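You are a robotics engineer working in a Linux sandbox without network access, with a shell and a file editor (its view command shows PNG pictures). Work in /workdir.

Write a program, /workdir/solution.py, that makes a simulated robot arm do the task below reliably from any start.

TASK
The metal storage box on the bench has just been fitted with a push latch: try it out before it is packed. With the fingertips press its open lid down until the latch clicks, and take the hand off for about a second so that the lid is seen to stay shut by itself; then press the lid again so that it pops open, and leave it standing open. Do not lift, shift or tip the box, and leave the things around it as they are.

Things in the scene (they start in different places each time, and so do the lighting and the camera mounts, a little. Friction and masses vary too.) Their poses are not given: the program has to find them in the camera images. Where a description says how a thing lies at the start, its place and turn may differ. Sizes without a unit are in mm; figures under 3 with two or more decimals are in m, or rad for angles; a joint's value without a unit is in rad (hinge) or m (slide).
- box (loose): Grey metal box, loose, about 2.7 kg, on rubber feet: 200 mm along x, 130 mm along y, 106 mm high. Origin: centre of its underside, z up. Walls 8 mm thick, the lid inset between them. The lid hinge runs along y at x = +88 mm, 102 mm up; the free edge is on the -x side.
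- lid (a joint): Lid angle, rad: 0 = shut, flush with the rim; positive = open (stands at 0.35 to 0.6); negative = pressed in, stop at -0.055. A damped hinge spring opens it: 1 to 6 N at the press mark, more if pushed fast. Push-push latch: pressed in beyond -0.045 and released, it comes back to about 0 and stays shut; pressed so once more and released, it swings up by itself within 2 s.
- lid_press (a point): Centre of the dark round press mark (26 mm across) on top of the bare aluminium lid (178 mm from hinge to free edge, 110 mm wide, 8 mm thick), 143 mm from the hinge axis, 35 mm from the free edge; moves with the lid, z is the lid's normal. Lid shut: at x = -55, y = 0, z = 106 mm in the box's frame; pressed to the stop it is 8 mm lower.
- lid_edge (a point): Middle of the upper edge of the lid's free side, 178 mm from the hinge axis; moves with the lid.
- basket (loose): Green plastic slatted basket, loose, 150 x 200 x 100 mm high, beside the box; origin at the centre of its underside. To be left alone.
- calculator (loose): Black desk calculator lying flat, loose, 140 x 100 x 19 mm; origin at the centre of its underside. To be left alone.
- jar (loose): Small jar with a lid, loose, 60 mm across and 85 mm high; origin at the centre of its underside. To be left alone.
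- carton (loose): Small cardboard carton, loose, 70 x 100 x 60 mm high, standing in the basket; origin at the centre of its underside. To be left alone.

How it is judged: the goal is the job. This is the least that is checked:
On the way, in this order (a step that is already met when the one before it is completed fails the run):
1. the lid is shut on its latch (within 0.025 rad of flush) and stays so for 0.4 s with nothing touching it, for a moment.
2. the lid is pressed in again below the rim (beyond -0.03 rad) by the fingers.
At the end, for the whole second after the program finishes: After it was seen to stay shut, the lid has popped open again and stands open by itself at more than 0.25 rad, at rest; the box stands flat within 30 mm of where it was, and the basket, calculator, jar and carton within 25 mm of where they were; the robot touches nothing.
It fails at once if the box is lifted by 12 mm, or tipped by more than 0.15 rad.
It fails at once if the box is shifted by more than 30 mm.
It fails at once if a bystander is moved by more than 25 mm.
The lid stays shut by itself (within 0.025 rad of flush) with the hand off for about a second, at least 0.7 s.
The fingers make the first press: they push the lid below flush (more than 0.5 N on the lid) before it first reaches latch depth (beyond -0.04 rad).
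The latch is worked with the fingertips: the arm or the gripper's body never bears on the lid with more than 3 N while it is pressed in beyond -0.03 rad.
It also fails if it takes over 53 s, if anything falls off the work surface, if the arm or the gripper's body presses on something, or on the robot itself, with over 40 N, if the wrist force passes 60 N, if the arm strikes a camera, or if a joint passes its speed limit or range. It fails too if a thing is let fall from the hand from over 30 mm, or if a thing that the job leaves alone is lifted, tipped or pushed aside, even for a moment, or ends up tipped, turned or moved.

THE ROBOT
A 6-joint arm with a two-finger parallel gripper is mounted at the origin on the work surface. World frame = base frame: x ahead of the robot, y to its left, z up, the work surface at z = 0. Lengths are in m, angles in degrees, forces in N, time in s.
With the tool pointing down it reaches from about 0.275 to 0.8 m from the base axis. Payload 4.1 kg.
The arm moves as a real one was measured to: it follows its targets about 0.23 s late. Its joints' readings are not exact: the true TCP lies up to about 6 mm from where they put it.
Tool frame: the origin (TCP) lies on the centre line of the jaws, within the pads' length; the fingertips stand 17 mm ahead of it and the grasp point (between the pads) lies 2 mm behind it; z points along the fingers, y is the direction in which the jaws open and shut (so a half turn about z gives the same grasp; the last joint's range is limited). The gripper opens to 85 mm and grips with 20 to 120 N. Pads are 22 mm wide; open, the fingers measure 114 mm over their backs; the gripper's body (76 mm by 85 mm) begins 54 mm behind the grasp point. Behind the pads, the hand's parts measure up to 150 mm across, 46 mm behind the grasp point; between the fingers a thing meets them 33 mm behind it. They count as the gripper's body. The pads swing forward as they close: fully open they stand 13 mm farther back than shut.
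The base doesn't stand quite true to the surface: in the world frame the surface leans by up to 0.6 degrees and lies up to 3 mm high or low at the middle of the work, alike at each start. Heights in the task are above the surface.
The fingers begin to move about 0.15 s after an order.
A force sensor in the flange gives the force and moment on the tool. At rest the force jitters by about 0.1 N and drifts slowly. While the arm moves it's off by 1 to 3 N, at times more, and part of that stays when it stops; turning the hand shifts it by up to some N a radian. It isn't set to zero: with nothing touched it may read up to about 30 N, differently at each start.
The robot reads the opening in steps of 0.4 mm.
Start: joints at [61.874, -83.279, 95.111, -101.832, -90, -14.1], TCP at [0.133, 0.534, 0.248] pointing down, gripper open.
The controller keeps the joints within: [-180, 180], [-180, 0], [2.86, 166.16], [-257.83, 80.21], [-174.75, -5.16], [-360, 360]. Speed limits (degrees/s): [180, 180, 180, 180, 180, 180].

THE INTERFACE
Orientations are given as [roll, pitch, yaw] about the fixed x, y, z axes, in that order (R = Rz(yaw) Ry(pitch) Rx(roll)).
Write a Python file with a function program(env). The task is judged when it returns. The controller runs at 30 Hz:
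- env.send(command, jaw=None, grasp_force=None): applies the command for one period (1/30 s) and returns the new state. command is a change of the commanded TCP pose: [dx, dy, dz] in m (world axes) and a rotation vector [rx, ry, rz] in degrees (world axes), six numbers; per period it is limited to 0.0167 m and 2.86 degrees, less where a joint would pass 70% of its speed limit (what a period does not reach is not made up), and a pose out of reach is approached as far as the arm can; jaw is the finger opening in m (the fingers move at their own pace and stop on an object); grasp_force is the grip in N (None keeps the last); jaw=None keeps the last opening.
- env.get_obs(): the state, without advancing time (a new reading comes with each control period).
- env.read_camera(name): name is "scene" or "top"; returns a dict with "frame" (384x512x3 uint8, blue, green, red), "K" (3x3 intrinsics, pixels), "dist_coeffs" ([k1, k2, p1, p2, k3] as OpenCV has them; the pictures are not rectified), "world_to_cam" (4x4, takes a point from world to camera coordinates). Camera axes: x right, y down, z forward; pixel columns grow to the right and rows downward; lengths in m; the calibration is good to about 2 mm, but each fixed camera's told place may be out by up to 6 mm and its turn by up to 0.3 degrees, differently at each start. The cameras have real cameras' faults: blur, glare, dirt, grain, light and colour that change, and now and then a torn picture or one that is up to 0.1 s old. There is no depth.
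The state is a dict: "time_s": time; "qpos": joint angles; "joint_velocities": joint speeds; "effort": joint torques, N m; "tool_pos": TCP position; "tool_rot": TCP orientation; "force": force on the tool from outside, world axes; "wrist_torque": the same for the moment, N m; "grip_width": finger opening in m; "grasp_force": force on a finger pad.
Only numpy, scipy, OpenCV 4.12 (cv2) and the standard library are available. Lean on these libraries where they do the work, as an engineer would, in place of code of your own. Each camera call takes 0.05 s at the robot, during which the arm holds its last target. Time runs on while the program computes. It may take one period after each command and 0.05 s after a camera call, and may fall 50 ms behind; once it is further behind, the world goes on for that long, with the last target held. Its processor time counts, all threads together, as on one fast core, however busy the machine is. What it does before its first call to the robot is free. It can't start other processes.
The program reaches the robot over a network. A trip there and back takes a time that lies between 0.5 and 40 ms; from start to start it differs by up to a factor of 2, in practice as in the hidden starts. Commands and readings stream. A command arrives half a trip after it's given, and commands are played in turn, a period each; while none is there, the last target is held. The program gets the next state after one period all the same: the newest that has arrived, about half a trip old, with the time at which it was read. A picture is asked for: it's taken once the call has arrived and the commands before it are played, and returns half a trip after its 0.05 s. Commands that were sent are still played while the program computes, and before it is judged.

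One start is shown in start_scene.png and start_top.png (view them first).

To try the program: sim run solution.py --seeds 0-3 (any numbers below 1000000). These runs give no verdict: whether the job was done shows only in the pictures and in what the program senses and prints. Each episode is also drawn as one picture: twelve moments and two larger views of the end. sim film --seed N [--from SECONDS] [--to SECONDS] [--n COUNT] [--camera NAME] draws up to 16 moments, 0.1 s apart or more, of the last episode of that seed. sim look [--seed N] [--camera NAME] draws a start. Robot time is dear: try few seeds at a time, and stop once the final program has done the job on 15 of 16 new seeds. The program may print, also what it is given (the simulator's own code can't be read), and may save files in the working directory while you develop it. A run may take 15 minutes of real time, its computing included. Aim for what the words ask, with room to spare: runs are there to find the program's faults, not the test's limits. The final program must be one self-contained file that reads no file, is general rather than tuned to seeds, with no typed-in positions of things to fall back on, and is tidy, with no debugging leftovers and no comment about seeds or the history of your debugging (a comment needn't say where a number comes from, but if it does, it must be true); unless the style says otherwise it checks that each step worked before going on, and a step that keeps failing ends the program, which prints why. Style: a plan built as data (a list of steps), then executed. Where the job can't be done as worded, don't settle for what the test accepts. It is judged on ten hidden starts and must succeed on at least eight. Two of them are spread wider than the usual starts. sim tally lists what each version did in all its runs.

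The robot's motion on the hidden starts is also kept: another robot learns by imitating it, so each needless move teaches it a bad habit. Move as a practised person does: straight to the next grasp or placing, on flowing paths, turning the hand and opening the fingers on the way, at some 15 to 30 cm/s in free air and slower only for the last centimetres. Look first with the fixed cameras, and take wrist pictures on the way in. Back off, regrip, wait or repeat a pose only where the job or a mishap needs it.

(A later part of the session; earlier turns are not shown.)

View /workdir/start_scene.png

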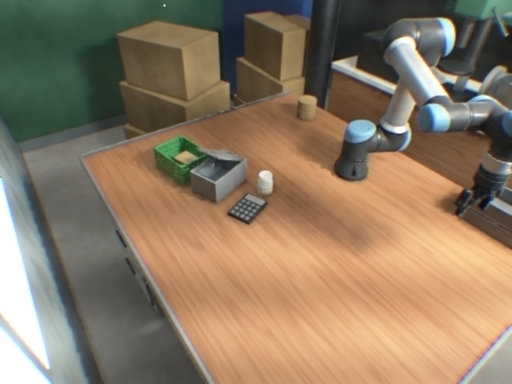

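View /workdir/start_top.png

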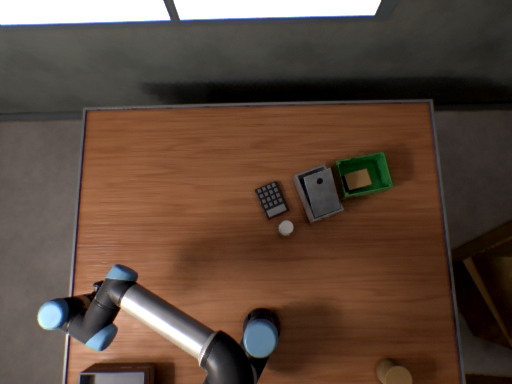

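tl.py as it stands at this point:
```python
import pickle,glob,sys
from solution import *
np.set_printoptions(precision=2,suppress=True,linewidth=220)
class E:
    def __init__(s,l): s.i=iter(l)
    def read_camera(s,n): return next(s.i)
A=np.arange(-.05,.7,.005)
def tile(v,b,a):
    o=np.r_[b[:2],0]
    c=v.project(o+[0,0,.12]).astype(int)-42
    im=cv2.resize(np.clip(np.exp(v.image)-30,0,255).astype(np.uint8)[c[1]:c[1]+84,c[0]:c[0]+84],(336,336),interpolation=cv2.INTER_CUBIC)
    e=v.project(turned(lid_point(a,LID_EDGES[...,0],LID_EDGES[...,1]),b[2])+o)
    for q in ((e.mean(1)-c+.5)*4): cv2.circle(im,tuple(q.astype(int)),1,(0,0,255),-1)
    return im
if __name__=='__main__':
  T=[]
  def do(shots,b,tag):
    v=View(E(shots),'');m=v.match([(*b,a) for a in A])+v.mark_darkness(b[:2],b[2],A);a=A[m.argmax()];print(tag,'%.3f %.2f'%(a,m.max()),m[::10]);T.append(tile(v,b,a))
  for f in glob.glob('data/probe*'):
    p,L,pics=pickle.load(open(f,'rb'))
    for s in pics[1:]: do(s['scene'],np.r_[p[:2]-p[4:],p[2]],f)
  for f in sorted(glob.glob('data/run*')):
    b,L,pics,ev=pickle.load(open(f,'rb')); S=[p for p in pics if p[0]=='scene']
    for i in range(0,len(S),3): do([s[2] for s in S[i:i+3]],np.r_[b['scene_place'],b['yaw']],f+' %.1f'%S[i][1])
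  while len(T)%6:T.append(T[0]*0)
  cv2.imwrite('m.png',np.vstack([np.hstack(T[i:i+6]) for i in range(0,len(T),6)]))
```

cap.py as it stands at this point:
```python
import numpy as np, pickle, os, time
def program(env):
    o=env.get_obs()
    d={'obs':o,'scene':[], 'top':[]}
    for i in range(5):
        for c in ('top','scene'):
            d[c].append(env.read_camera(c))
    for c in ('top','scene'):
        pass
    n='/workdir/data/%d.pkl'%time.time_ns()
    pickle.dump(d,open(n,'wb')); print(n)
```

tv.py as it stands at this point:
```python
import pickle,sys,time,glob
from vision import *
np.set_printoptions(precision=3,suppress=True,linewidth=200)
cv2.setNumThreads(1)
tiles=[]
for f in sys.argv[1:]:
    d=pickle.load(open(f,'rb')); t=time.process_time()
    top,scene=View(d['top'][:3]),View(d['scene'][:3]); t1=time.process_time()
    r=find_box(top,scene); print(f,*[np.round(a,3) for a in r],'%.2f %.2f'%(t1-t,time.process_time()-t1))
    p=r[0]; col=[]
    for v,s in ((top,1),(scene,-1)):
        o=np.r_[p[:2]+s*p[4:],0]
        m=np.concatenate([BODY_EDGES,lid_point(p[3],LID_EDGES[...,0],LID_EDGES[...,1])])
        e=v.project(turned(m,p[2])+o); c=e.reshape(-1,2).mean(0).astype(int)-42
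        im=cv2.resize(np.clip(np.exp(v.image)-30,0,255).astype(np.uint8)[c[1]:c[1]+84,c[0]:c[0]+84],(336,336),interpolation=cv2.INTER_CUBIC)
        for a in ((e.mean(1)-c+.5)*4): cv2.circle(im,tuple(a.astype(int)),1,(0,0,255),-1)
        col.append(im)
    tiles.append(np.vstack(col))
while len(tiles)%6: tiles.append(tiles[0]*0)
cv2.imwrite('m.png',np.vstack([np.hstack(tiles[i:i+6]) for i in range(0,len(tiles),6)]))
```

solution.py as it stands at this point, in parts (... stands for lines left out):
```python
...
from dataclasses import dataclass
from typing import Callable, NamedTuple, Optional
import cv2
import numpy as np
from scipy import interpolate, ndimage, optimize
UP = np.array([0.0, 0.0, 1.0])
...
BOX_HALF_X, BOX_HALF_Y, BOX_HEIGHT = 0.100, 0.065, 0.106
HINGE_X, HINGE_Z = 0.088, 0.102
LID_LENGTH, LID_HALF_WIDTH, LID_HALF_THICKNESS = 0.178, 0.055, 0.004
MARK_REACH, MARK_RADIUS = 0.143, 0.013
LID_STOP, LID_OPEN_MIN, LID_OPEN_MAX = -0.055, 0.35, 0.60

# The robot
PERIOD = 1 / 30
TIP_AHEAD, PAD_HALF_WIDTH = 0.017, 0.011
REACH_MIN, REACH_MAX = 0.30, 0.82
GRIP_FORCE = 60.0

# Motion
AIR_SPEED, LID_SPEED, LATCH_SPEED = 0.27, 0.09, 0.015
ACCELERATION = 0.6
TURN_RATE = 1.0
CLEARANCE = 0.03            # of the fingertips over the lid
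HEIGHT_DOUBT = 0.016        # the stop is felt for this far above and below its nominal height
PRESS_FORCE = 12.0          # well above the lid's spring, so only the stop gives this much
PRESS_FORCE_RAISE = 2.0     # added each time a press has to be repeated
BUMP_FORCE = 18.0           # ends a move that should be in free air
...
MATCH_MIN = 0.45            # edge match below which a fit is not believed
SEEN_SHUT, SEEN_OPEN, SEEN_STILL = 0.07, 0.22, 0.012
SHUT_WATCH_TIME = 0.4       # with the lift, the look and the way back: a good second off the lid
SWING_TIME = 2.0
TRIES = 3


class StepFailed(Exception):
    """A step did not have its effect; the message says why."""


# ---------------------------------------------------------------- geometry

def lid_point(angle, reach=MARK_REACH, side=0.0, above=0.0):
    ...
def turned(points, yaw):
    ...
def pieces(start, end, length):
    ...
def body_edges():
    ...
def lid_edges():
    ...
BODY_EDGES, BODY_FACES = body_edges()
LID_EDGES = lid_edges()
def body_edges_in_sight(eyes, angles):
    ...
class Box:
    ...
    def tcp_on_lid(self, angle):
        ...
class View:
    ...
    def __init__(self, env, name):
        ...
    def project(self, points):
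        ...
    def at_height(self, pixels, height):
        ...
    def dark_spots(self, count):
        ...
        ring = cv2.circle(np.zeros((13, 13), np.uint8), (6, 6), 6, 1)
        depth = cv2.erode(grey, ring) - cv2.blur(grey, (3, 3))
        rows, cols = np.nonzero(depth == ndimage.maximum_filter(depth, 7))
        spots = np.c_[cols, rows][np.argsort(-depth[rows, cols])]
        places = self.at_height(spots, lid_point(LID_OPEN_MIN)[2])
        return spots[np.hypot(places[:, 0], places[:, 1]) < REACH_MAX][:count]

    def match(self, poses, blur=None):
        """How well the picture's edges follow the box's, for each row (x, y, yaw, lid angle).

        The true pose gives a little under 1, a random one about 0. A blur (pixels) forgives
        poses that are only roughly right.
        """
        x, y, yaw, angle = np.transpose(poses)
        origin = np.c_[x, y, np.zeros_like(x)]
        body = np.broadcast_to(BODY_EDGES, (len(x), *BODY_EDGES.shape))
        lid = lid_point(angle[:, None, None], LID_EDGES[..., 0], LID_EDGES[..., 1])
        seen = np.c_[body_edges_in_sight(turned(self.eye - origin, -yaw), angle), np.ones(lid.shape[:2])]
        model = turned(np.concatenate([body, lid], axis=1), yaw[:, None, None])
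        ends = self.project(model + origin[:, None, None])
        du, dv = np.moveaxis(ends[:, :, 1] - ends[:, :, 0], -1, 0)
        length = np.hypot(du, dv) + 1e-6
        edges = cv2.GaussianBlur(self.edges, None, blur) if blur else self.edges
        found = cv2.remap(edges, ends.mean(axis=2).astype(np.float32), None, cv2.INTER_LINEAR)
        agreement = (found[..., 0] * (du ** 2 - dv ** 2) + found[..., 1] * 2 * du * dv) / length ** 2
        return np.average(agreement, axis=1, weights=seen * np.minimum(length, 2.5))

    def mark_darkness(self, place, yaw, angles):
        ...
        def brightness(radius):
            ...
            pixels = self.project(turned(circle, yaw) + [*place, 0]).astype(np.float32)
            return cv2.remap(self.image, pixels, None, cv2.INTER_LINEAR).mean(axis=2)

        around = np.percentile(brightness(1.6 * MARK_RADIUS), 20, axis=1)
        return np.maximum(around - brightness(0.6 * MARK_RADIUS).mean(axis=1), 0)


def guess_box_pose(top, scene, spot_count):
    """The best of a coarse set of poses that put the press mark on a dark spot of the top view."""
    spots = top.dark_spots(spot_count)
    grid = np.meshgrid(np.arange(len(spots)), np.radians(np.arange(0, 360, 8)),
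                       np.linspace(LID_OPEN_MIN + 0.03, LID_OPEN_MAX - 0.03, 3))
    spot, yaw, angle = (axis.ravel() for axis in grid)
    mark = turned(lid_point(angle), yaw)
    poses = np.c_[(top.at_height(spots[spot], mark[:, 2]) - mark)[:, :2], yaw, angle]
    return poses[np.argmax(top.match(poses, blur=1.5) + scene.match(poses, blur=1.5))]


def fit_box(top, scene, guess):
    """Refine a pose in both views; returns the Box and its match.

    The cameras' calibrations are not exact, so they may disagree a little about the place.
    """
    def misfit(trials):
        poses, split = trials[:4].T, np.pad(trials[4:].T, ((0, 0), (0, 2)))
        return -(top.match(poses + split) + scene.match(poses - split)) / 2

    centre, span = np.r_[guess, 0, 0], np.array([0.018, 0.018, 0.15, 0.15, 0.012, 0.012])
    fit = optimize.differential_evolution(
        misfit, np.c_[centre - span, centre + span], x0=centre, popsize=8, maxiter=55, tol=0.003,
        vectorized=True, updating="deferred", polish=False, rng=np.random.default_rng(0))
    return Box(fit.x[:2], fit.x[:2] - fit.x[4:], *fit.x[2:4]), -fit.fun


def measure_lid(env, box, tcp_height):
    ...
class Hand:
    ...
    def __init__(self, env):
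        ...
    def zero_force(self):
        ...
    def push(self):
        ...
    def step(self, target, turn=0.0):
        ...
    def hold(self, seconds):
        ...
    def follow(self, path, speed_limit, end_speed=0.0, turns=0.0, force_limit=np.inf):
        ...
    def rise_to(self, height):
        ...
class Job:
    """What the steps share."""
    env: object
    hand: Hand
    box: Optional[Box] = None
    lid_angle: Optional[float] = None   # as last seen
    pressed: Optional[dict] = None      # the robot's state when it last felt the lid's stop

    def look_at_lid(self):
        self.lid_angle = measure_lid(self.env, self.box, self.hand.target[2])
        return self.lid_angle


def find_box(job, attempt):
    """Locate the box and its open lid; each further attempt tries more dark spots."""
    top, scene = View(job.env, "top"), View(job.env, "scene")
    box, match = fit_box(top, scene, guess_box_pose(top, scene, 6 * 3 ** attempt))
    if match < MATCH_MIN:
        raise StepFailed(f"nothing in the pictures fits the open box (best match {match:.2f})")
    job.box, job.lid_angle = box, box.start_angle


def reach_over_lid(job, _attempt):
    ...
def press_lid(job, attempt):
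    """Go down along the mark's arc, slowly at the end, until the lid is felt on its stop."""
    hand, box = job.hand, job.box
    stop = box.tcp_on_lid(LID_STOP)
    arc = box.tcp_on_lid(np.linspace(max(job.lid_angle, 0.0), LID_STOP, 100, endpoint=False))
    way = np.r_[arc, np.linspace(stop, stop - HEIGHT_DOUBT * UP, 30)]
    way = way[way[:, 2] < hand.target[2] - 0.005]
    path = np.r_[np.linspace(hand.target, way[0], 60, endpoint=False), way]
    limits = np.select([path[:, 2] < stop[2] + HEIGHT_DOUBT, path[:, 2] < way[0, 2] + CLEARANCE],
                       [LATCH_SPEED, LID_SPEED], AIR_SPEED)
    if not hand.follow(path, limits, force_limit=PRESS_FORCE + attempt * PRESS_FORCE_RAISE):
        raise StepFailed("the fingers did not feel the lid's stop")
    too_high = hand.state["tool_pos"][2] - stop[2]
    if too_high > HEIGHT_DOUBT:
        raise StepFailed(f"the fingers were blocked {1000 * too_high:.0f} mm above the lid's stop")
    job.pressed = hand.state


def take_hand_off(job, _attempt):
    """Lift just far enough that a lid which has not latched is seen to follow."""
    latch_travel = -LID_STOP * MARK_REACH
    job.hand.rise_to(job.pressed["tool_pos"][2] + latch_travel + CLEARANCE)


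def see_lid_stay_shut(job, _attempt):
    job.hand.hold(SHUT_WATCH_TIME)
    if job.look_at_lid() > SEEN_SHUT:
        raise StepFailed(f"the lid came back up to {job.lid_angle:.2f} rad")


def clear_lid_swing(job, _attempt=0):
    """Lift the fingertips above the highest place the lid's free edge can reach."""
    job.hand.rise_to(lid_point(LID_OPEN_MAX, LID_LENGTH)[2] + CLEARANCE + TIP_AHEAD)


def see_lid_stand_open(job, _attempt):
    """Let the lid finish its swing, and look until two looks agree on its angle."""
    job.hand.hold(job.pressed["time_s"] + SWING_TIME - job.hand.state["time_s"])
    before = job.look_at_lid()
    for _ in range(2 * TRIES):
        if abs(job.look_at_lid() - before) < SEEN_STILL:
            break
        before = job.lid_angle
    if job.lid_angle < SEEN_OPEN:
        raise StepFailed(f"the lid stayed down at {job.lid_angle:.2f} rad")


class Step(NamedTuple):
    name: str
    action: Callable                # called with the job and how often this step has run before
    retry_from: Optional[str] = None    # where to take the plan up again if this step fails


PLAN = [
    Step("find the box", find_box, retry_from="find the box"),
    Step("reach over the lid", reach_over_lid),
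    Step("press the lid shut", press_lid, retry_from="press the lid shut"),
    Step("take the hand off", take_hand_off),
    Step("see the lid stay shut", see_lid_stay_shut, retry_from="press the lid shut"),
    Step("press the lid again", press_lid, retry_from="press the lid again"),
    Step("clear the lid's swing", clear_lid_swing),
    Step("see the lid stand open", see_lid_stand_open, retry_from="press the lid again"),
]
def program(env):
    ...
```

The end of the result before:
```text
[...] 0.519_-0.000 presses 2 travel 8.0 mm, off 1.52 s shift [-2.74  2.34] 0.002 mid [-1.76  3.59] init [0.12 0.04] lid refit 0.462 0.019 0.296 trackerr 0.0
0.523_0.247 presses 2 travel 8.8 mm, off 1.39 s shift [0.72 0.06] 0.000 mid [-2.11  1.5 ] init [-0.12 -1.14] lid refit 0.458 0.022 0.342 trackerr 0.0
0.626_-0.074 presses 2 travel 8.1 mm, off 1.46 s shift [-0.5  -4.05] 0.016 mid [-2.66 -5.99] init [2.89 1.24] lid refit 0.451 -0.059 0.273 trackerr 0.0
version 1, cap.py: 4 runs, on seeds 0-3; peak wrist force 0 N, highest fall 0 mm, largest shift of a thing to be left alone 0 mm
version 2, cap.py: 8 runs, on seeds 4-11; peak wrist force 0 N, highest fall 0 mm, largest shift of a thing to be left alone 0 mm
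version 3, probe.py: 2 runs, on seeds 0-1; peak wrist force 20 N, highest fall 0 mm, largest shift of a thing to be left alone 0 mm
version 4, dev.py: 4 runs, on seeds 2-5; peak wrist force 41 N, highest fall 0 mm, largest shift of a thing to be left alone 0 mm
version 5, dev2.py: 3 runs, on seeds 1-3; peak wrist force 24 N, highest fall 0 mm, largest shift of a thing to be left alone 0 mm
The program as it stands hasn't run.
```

```bash
cd /workdir; cat > fx.py <<'E'
import pickle,sys
from tl import *
T=[]
for f in sys.argv[1:]:
    b,L,pics,ev=pickle.load(open(f,'rb')); t=L[:,0]
    i0=np.searchsorted(t,ev[1][1]); i1=np.searchsorted(t,ev[2][1]); i2=np.searchsorted(t,ev[4][1])
    F=turned(L[:,7:10]-L[i2-8:i2,7:10].mean(0),-b['yaw']); P=turned(L[:,4:7]-[*b['place'],.017],-b['yaw'])*1e3
    s=slice(i0,i1+8,3); np.set_printoptions(precision=1)
    print(f);print(' z ',P[s,2].round());print(' x ',P[s,0].round());print(' Fx',F[s,0]);print(' Fy',F[s,1]);print(' Fz',F[s,2])
    S=[p[2] for p in pics if p[0]=='scene']; V=[View(E(x),'') for x in (S[:3],S[3:6],S[-3:])]
    c=V[0].project(np.r_[b['scene_place'],.08]).astype(int)-60
    G=[v.image.mean(2)[c[1]:c[1]+120,c[0]:c[0]+120] for v in V]
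    T.append(np.vstack([cv2.resize(np.clip(128+300*(g-G[0]-np.median(g-G[0])),0,255).astype(np.uint8),None,fx=4,fy=4) for g in G[1:]]))
cv2.imwrite('m.png',np.hstack(T))
E
python3 fx.py data/run_0.519_-0.000.pkl data/run_0.626_-0.074.pkl data/run_0.503_0.305.pkl data/run_0.506_-0.009.pkl
```

View /workdir/m.png

```text
data/run_0.519_-0.000.pkl
 z  [229. 219. 208. 199. 189. 180. 172. 164. 155. 147. 138. 129. 122. 117. 114. 111. 109. 108. 106. 104. 103. 101. 100.  99.  99.]
 x  [-58. -47. -41. -39. -37. -38. -40. -43. -45. -48. -50. -52. -53. -54. -54. -54. -54. -54. -54. -54. -54. -54. -54. -54. -54.]
 Fx [ 0.9  1.  -0.5 -0.1 -0.4 -0.7 -1.6 -1.3 -2.2 -2.1 -1.2  0.5  3.6  4.3  4.3  4.1  3.9  4.2  4.6  4.1  5.1  4.4  0.1 -3.7 -2.4]
 Fy [-0.6 -0.1 -0.5  0.3  0.4 -0.5  0.4 -0.9  0.9  1.4  2.   3.6  3.9  2.5  2.9  2.   2.6  2.5  2.   2.5  2.4  2.4  1.3  0.5  0.7]
 Fz [-0.   1.  -0.5  0.9 -0.4  3.2  2.9  4.2  3.6  4.5  4.3  4.4  4.   4.5  5.   4.6  4.9  5.2  6.1  5.9  5.5  8.4 17.4 24.9 21. ]
data/run_0.626_-0.074.pkl
 z  [226. 216. 206. 196. 187. 179. 170. 162. 154. 145. 136. 128. 121. 116. 114. 111. 110. 108. 107. 105. 104. 103. 102. 103.]
 x  [-11. -25. -32. -35. -37. -39. -41. -44. -47. -49. -52. -53. -54. -55. -55. -55. -55. -55. -55. -55. -55. -55. -55. -55.]
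 Fx [-0.3 -1.2  0.5 -0.3  0.3  0.7 -1.5 -2.4 -2.6 -3.  -2.4 -3.3 -1.8 -0.7  0.1  0.3  0.8  0.6  0.9  1.4  2.5  6.   7.5  3.3]
 Fy [-1.   0.5  0.4 -0.2  0.3  0.3 -0.  -0.  -1.3 -1.  -1.6 -2.7 -3.4 -3.9 -3.9 -3.5 -4.2 -3.9 -3.7 -3.6 -3.4 -1.5 -0.5 -2.2]
 Fz [ 0.2 -0.1  0.6  0.1  0.1  4.2  4.   5.   4.6  5.   3.7  4.2  4.2  4.4  5.1  5.   5.4  6.   6.1  6.   9.2 16.3 20.9 11.4]
data/run_0.503_0.305.pkl
 z  [220. 208. 198. 188. 178. 170. 161. 153. 144. 136. 127. 120. 116. 113. 111. 109. 108. 106. 104. 103. 102. 103.]
 x  [-19. -31. -37. -40. -41. -43. -45. -47. -50. -52. -53. -54. -54. -55. -55. -55. -55. -55. -55. -55. -55. -55.]
 Fx [-0.6 -1.2  0.1 -0.4  0.5 -0.3 -1.1 -1.6 -2.8 -2.  -1.2 -0.4  1.3  1.4  2.6  2.7  3.6  3.2  4.4  6.1  7.2  5.6]
 Fy [-0.6 -0.   0.2 -0.4  0.2  0.7 -0.4 -0.6 -2.2 -2.6 -4.  -5.4 -4.8 -4.3 -4.3 -5.  -4.6 -4.7 -3.7  0.1  2.4 -0.8]
 Fz [ 0.6  0.4  0.9  1.5  1.7  3.9  4.4  5.4  5.4  5.1  4.6  4.9  5.3  5.3  5.9  6.6  6.4  6.1 10.7 18.2 23.3 14.5]
data/run_0.506_-0.009.pkl
 z  [220. 209. 199. 189. 180. 171. 163. 154. 146. 137. 128. 121. 117. 114. 112. 110. 108. 107. 105. 104. 102. 101. 101.]
 x  [-35. -39. -40. -41. -41. -42. -44. -47. -49. -51. -53. -54. -55. -55. -55. -55. -55. -55. -55. -55. -55. -56. -56.]
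 Fx [ 0.4  0.2  0.  -0.2  0.4 -1.3 -1.1 -2.6 -3.  -3.  -3.2 -3.8 -3.6 -2.9 -2.7 -2.1 -2.5 -2.  -1.9 -1.7  0.2  3.4  4.2]
 Fy [ 0.2 -0.2  0.6  0.  -0.5 -0.8  0.4 -0.3 -0.4  0.2 -1.  -1.  -0.6 -0.8 -0.8 -0.4 -0.2 -0.2 -0.4 -0.5 -1.4 -3.2 -3.5]
 Fz [ 0.1  0.4  0.3  0.3 -0.3  4.4  4.8  4.4  5.   5.4  5.8  4.7  5.   4.5  5.   4.7  5.2  5.4  5.6  5.8 11.2 18.8 19.6]
```

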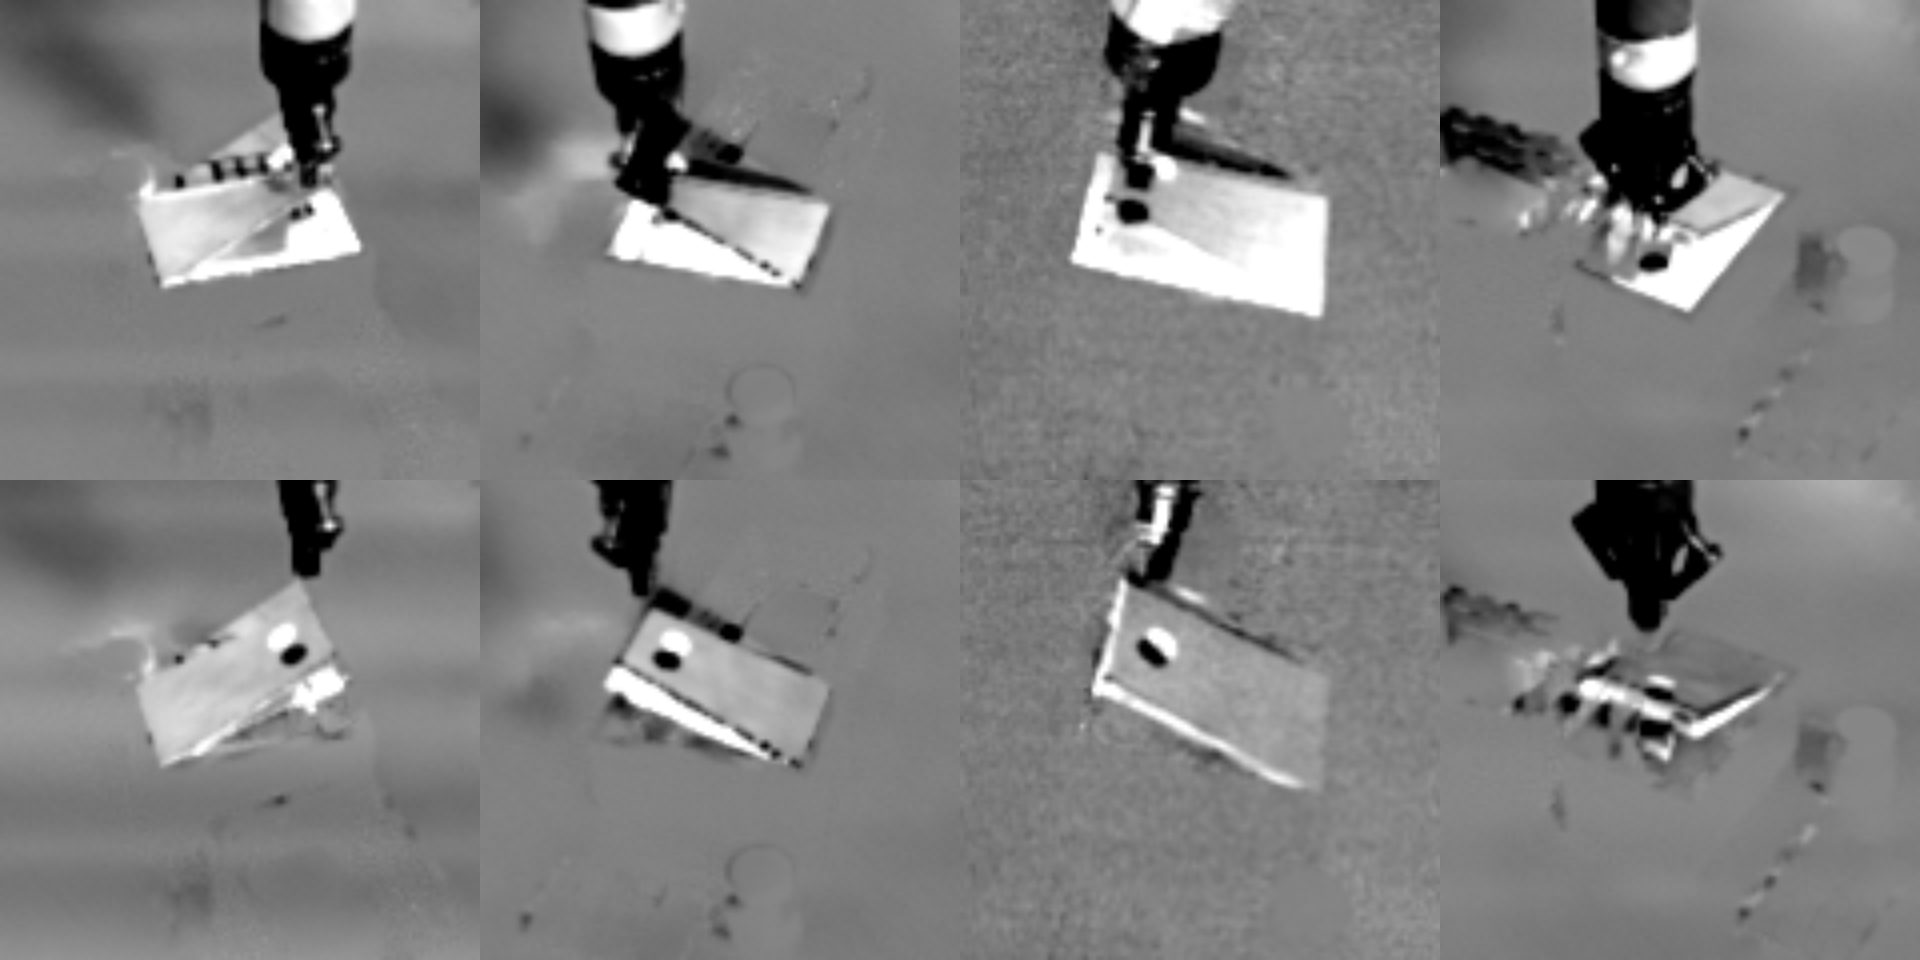

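```bash
cd /workdir; mkdir -p looks; for s in $(seq 100 135); do for c in top scene; do p=$(sim look --seed $s --camera $c | awk '{print $2}'); mv $p looks/${c}_$s.png; done; done
python3 - <<'E'
import cv2,numpy as np
for c in ('top','scene'):
    I=[cv2.imread(f'looks/{c}_{s}.png')[90:330,90:420] for s in range(100,136)]
    cv2.imwrite(f'm_{c}.png',np.vstack([np.hstack(I[i:i+6]) for i in range(0,36,6)]))
E
```

View /workdir/m_top.png

View /workdir/m_scene.png

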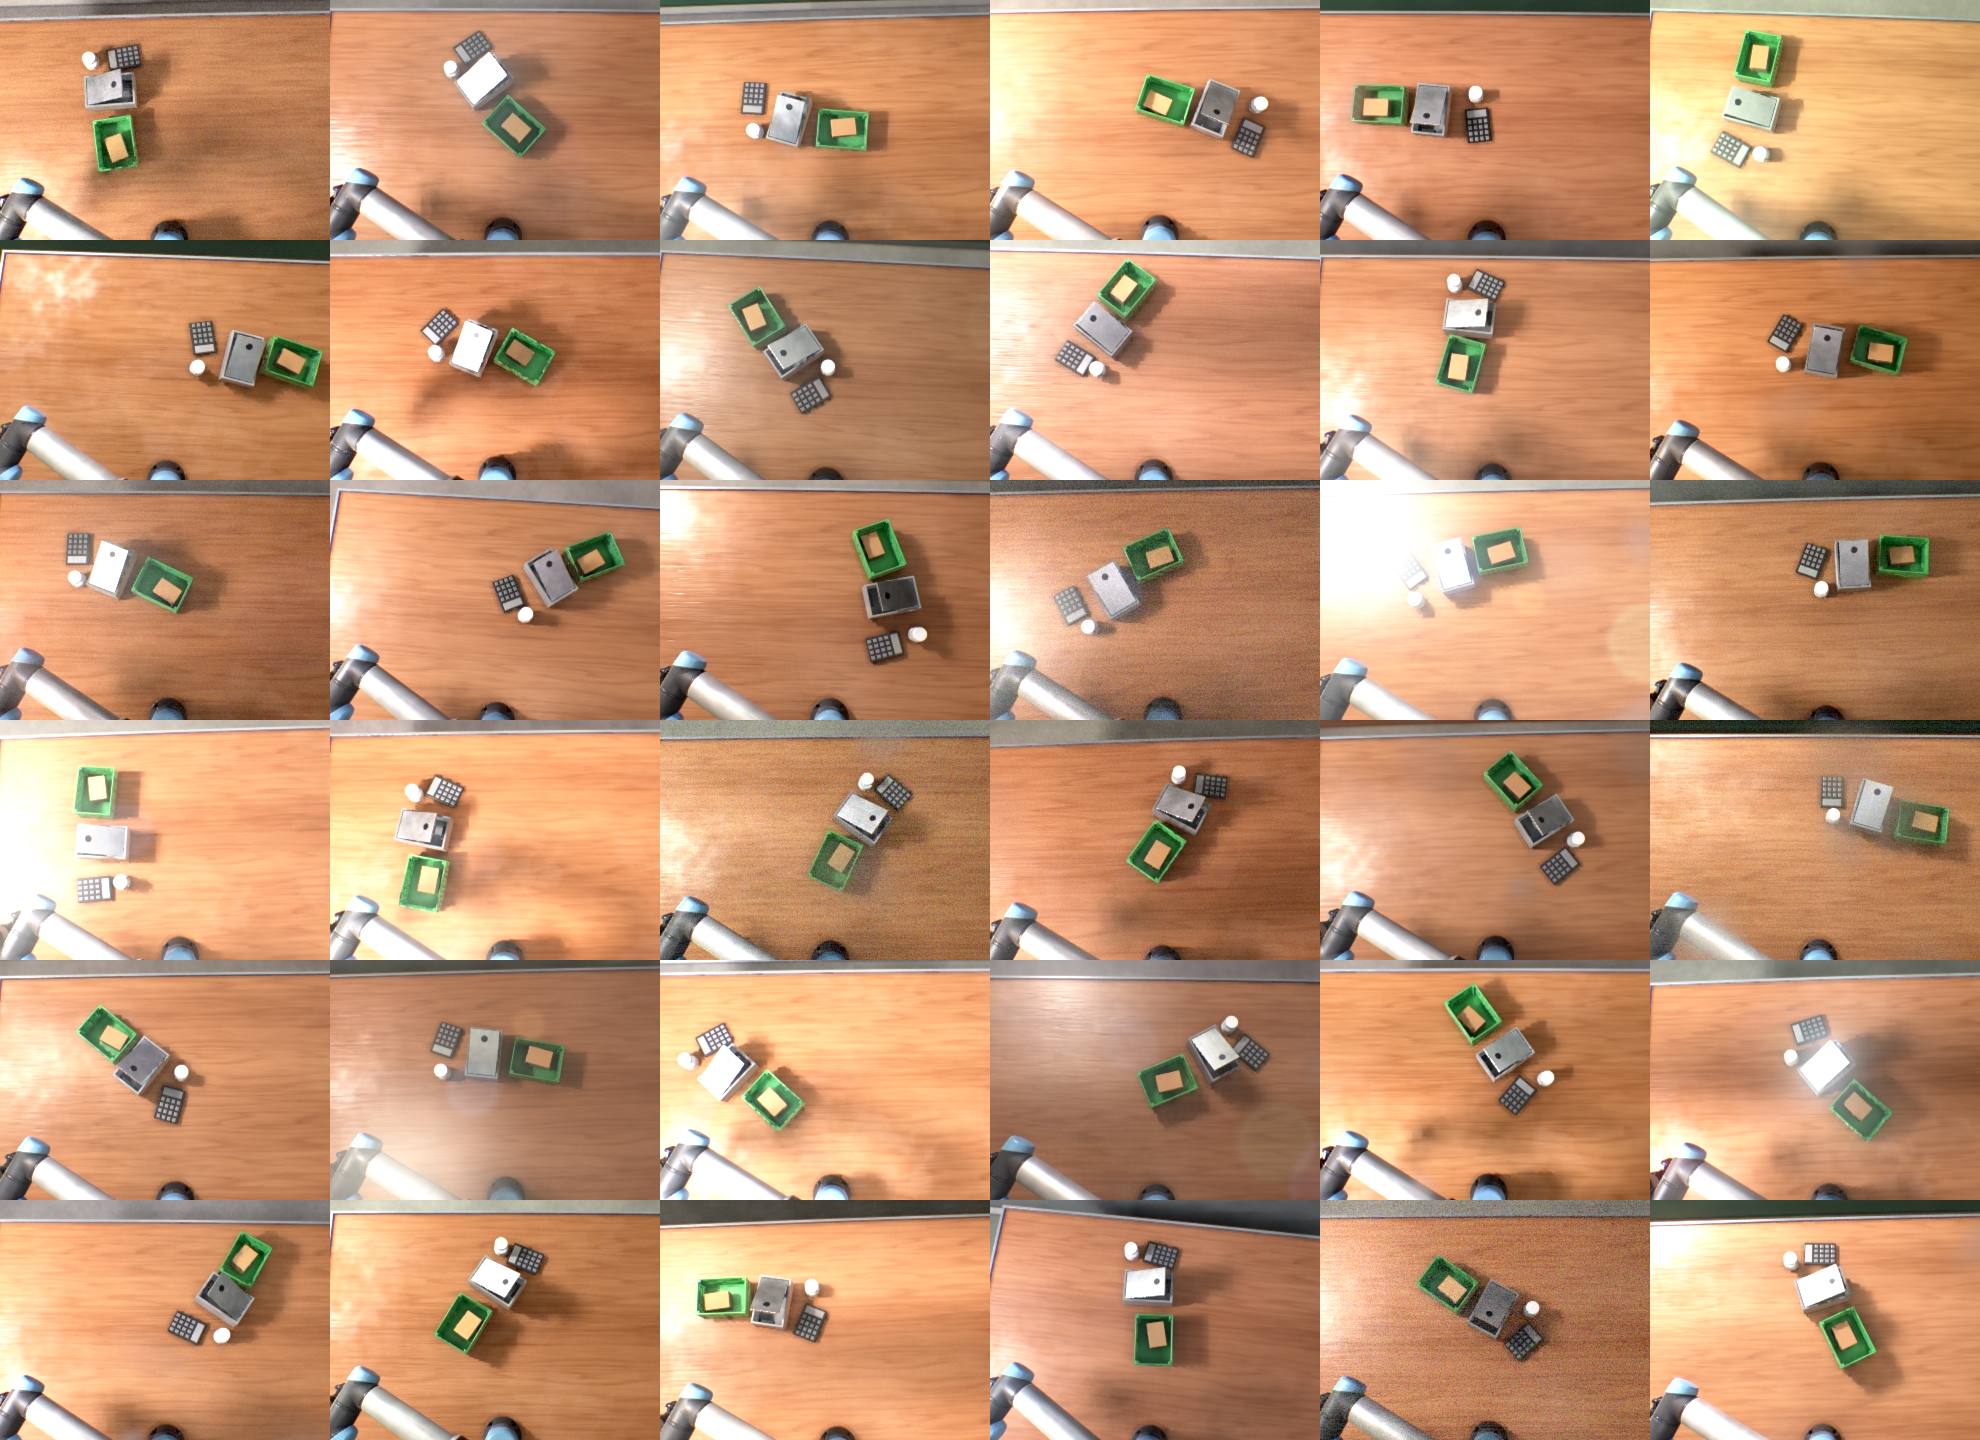

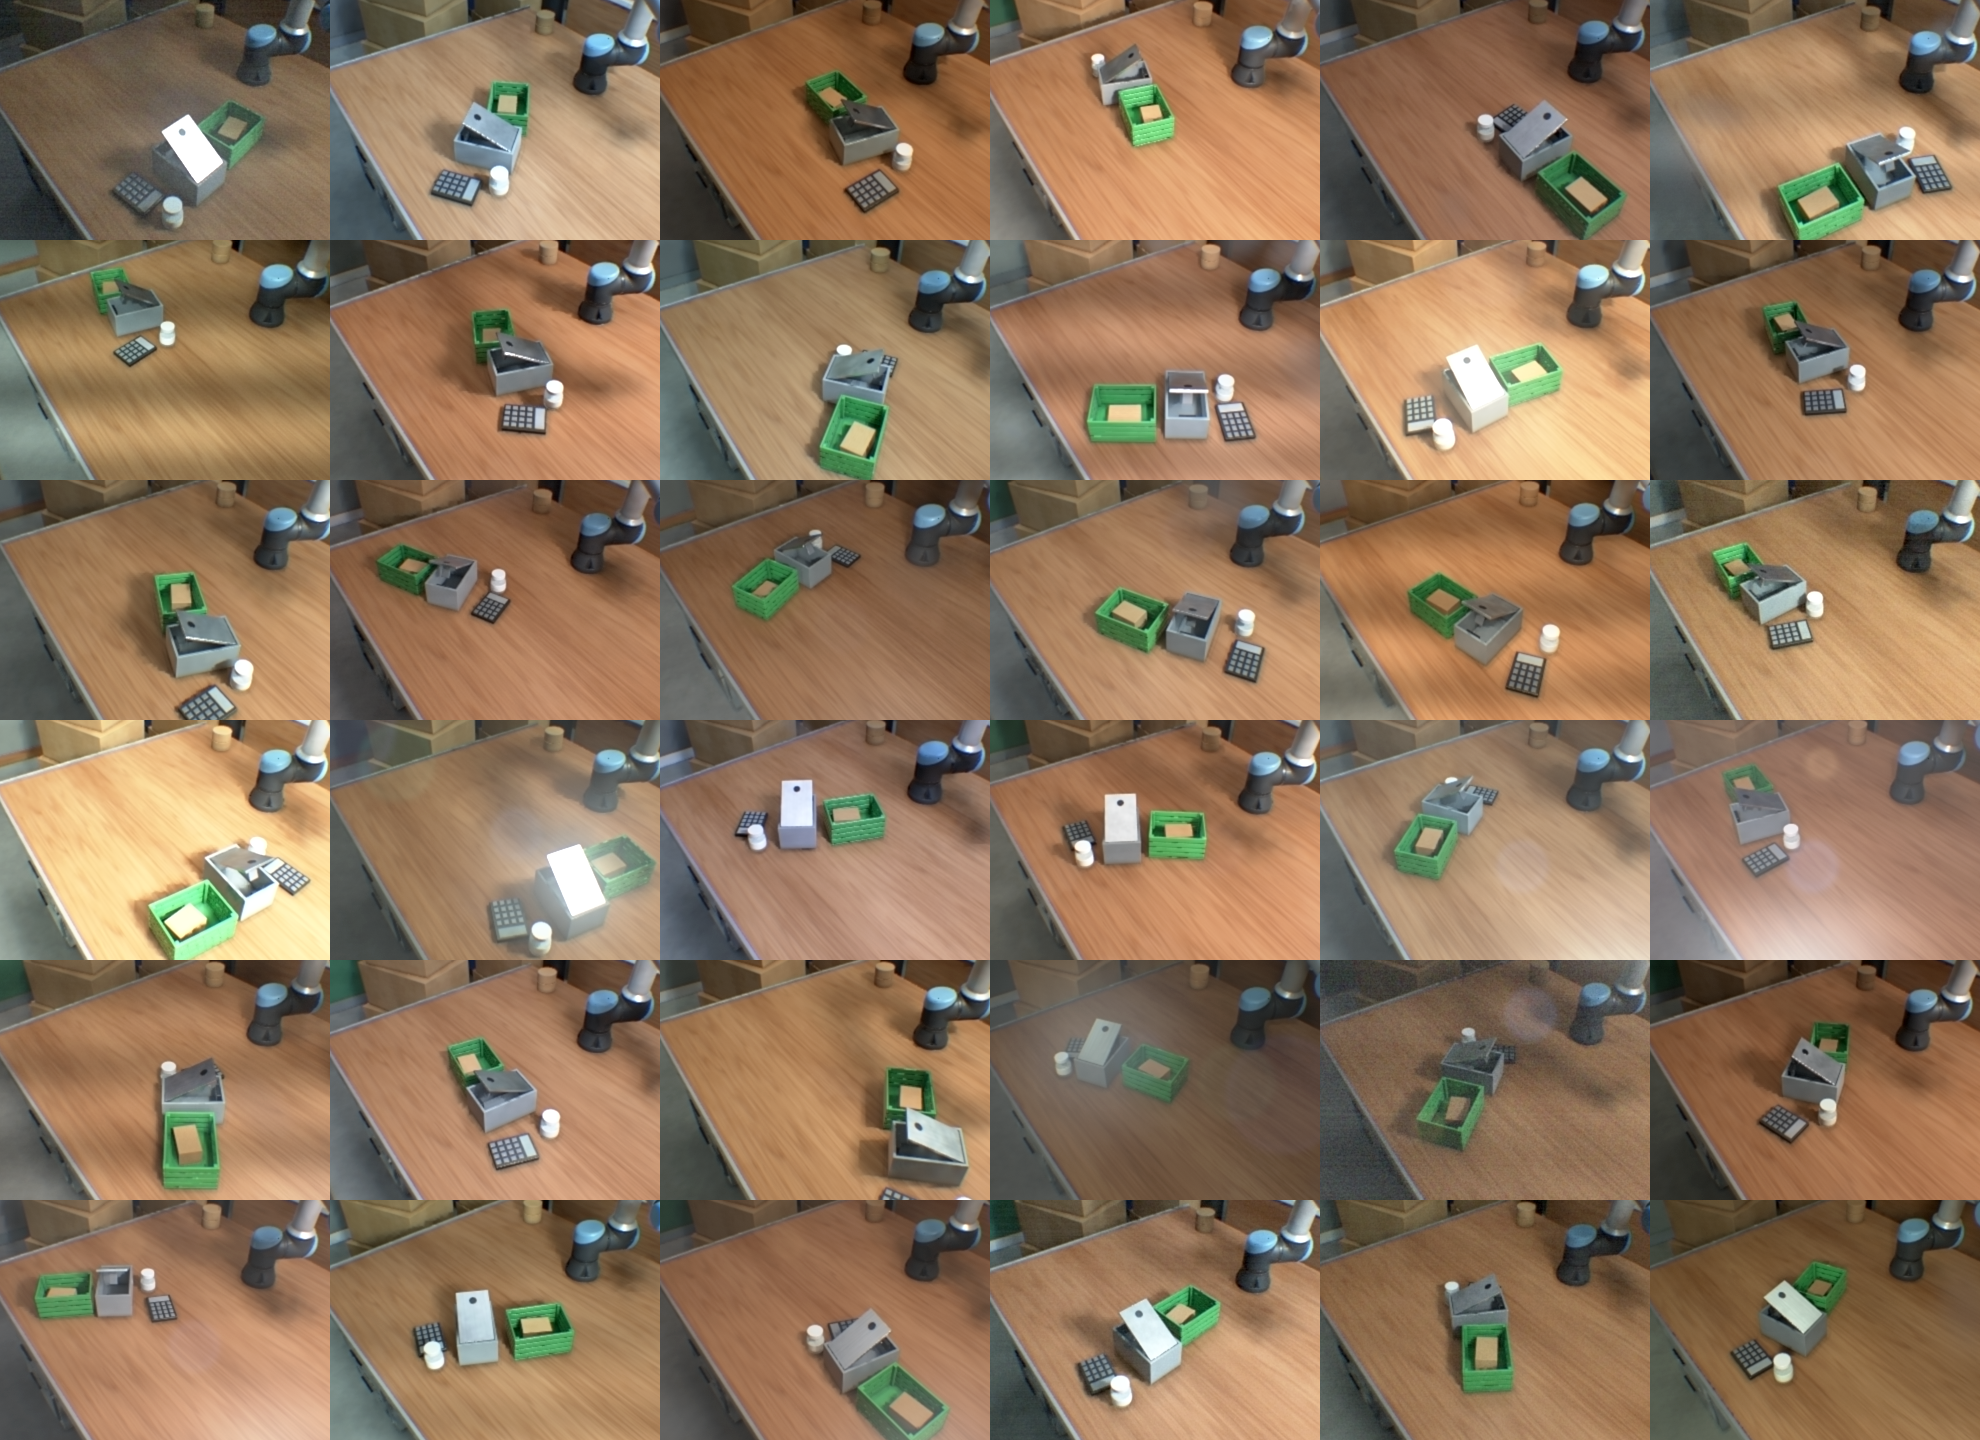

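```bash
cd /workdir; for s in 101 126 129 135 119 116 127 114; do p=$(sim run cap.py --seeds $s | grep -o '/workdir/data/.*pkl'); mv $p data/s$s.pkl; done
python3 - <<'E'
s=open('solution.py').read()
def rep(a,b):
    global s
    assert s.count(a)==1,a
    s=s.replace(a,b)
def between(a,b,new):
    global s
    i=s.index(a); j=s.index(b,i); s=s[:i]+new+s[j:]
rep('''    def match(self, poses''','''    def colourfulness(self, points):
        """How far from grey the picture is around each world point."""
        colour = cv2.blur(cv2.blur(self.image, (3, 3)).std(axis=2), (21, 21))
        pixels = self.project(points).astype(np.float32)
        return cv2.remap(colour, pixels[None], None, cv2.INTER_LINEAR, borderValue=1.0)[0]

    def match(self, poses''')
between('def guess_box_pose','def fit_box','''def poses_at_dark_spots(view, count):
    """Rough poses (x, y, yaw, lid angle) that put the press mark on one of a view's dark spots."""
    spots = view.dark_spots(count)
    spot, yaw, angle = (axis.ravel() for axis in np.meshgrid(range(len(spots)), TRIAL_YAWS, TRIAL_ANGLES))
    mark = turned(lid_point(angle), yaw)
    return np.c_[(view.at_height(spots[spot], mark[:, 2]) - mark)[:, :2], yaw, angle]


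def poses_at_grey_places(views, count):
    """Rough poses at the places that look greyest in both views, as glare can wipe out the mark."""
    places = np.mgrid[0:REACH_MAX:0.014, -REACH_MAX:REACH_MAX:0.014].reshape(2, -1).T
    radius = np.linalg.norm(places, axis=1)
    places = places[(radius > REACH_MIN) & (radius < REACH_MAX)]
    centres = np.c_[places, np.full(len(places), 0.8 * BOX_HEIGHT)]
    greyest = np.argsort(sum(view.colourfulness(centres) for view in views))[:count]
    place, yaw = (axis.ravel() for axis in np.meshgrid(greyest, TRIAL_YAWS))
    return np.c_[places[place], yaw, np.full(len(yaw), TRIAL_ANGLES.mean())]


def guess_box_poses(views, breadth):
    """The rough pose that matches best, and up to two clearly different ones that come close."""
    poses = np.concatenate([poses_at_dark_spots(view, 2 * breadth) for view in views]
                           + [poses_at_grey_places(views, 60 * breadth)])
    matches = sum(view.match(poses, blur=1.5) for view in views)
    best, guesses = matches.max(), []
    while len(guesses) < 3 and matches.max() >= best - 0.25 * abs(best):
        guess = poses[np.argmax(matches)]
        guesses.append(guess)
        near = np.linalg.norm(poses[:, :2] - guess[:2], axis=1) < 0.025
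        matches[near & (np.cos(poses[:, 2] - guess[2]) > 0.95)] = -np.inf
    return guesses


''')
rep('''    box, match = fit_box(top, scene, guess_box_pose(top, scene, 6 * 3 ** attempt))
''','''    fits = [fit_box(top, scene, guess) for guess in guess_box_poses((top, scene), 3 ** attempt)]
    box, match = max(fits, key=lambda fit: fit[1])
''')
rep('each further attempt tries more dark spots','each further attempt searches more widely')
rep('''    if match < MATCH_MIN:''','''    if match < (MATCH_SURE if attempt < TRIES - 1 else MATCH_MIN):''')
between('# Checks','class StepFailed','''# Finding the box
TRIAL_YAWS = np.radians(np.arange(0, 360, 10))
TRIAL_ANGLES = np.linspace(LID_OPEN_MIN + 0.03, LID_OPEN_MAX - 0.03, 3)
MATCH_SURE = 0.65           # an edge match that ends the search at once
MATCH_MIN = 0.40            # one that is still believed after the widest search

# Checks
SEEN_SHUT, SEEN_OPEN = 0.08, 0.22   # these allow for the camera's error of about 0.05 rad
SHUT_WATCH_TIME = 0.33      # with the lift, the look and the way back: a good second off the lid
SWING_TIME = 2.2            # from the press until the lid has come to rest
TRIES = 3


''')
rep('0.30, 0.82','0.30, 0.80')
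between('    def look_at_lid','def find_box','''    def sees_lid_between(self, low, high):
        """Whether the lid's angle is in this range; a no is confirmed by a second look."""
        for _ in range(2):
            self.lid_angle = measure_lid(self.env, self.box, self.hand.target[2])
            if low <= self.lid_angle <= high:
                return True
        return False


''')
rep('if job.look_at_lid() > SEEN_SHUT:','if not job.sees_lid_between(-np.inf, SEEN_SHUT):')
between('def see_lid_stand_open','class Step(N','''def see_lid_stand_open(job, _attempt):
    job.hand.hold(job.pressed["time_s"] + SWING_TIME - job.hand.state["time_s"])
    if not job.sees_lid_between(SEEN_OPEN, np.inf):
        raise StepFailed(f"the lid stayed down at {job.lid_angle:.2f} rad")


''')
between('    if not hand.follow(path, limits','def take_hand_off','''    stopped = hand.follow(path, limits, force_limit=PRESS_FORCE + attempt * PRESS_FORCE_RAISE)
    height = hand.state["tool_pos"][2]
    if not stopped or height > stop[2] + HEIGHT_DOUBT:
        hand.rise_to(height + CLEARANCE)
        raise StepFailed("the fingers were blocked above the lid's stop" if stopped
                         else "the fingers did not feel the lid's stop")
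    job.pressed = hand.state


''')
rep('''    action: Callable                # called''','''    action: Callable                    # called''')
open('solution.py','w').write(s)
E
cat > tv.py <<'E'
import time
from tl import *
import solution as S
cv2.setNumThreads(1)
np.set_printoptions(precision=3)
T=[];ds=S.poses_at_dark_spots
for f in sys.argv[1:]:
    d=pickle.load(open(f,'rb')); t=time.process_time()
    V=View(E(d['top']),''),View(E(d['scene']),'')
    fits=[fit_box(*V,g) for g in guess_box_poses(V,1)]; b,m=max(fits,key=lambda x:x[1]); t=time.process_time()-t
    S.poses_at_dark_spots=lambda v,c:np.zeros((0,4))
    f2=[fit_box(*V,g) for g in guess_box_poses(V,1)]; b2,m2=max(f2,key=lambda x:x[1]); S.poses_at_dark_spots=ds
    flip=fit_box(*V,np.r_[b.place,b.yaw+np.pi,.47])[1]
    print(f,b.place,'%.2f %.2f'%(b.yaw,b.start_angle),np.array([x[1] for x in fits]),'t %.2f | grey only'%t,np.array([x[1] for x in f2]),'err %.1f mm %.2f | flipped %.2f'%(1e3*np.linalg.norm(b.place-b2.place),b.yaw-b2.yaw,flip))
    T.append(np.vstack([tile(V[0],np.r_[2*b.place-b.scene_place,b.yaw],b.start_angle),tile(V[1],np.r_[b.scene_place,b.yaw],b.start_angle)]))
cv2.imwrite('m.png',np.vstack([np.hstack(T[:4]),np.hstack(T[4:8])]))
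E
OPENBLAS_NUM_THREADS=1 python3 tv.py data/s1??.pkl data/s{0..11}.pkl
```

View /workdir/m.png

```text
data/s101.pkl [0.613 0.082] 2.22 0.46 [0.847] t 0.76 | grey only [0.848] err 0.4 mm -0.00 | flipped 0.55
data/s114.pkl [ 0.469 -0.243] 4.92 0.45 [0.838] t 0.68 | grey only [0.838 0.694] err 0.8 mm 0.00 | flipped 0.69
data/s116.pkl [0.597 0.145] 3.38 0.45 [0.808] t 0.65 | grey only [0.808] err 0.1 mm 0.00 | flipped 0.55
data/s119.pkl [0.51  0.326] 1.37 0.48 [0.809 0.603] t 0.99 | grey only [0.81  0.603] err 0.5 mm 0.00 | flipped 0.60
data/s126.pkl [0.487 0.417] 2.39 0.43 [0.889] t 0.70 | grey only [0.889] err 0.3 mm 0.00 | flipped 0.65
data/s127.pkl [ 0.591 -0.227] 0.50 0.46 [1.009] t 0.76 | grey only [1.008] err 0.4 mm -0.00 | flipped 0.56
data/s129.pkl [ 0.533 -0.01 ] 2.20 0.49 [0.818] t 0.72 | grey only [0.818] err 0.2 mm 0.00 | flipped 0.57
data/s135.pkl [ 0.608 -0.018] 1.84 0.42 [1.017] t 0.70 | grey only [1.018] err 0.1 mm 0.00 | flipped 0.57
data/s0.pkl [ 0.583 -0.08 ] 5.17 0.56 [0.816] t 0.77 | grey only [0.815] err 0.6 mm -0.00 | flipped 0.65
data/s1.pkl [0.521 0.246] 4.47 0.45 [0.873 0.636] t 0.86 | grey only [0.873 0.636] err 2.1 mm -0.01 | flipped 0.64
data/s2.pkl [ 0.626 -0.074] 2.24 0.45 [0.984] t 0.76 | grey only [0.982] err 0.0 mm 0.01 | flipped 0.62
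data/s3.pkl [ 0.506 -0.009] 3.52 0.40 [0.952] t 0.70 | grey only [0.951 0.736] err 0.3 mm -0.00 | flipped 0.74
data/s4.pkl [ 0.519 -0.   ] 5.87 0.47 [0.836] t 0.68 | grey only [0.836 0.674] err 0.2 mm -0.01 | flipped 0.67
data/s5.pkl [0.503 0.305] 2.26 0.38 [0.898] t 0.72 | grey only [0.422 0.385 0.402] err 92.6 mm -1.61 | flipped 0.58
data/s6.pkl [ 0.579 -0.019] 0.27 0.51 [0.947] t 0.70 | grey only [0.949 0.626] err 0.3 mm 0.00 | flipped 0.63
data/s7.pkl [0.537 0.231] 4.45 0.46 [0.924] t 0.60 | grey only [0.924 0.64 ] err 0.2 mm -0.00 | flipped 0.64
data/s8.pkl [0.464 0.193] 4.40 0.54 [0.908 0.714] t 0.85 | grey only [0.908 0.714] err 0.4 mm -0.00 | flipped 0.71
data/s9.pkl [ 0.532 -0.152] 0.84 0.49 [1.046] t 0.65 | grey only [1.046 0.662] err 0.2 mm 0.00 | flipped 0.66
data/s10.pkl [ 0.506 -0.12 ] 4.95 0.49 [0.82] t 0.62 | grey only [0.819] err 0.1 mm 0.00 | flipped 0.68
data/s11.pkl [ 0.528 -0.035] 0.10 0.39 [0.849] t 0.63 | grey only [0.848] err 0.2 mm 0.00 | flipped 0.58
```

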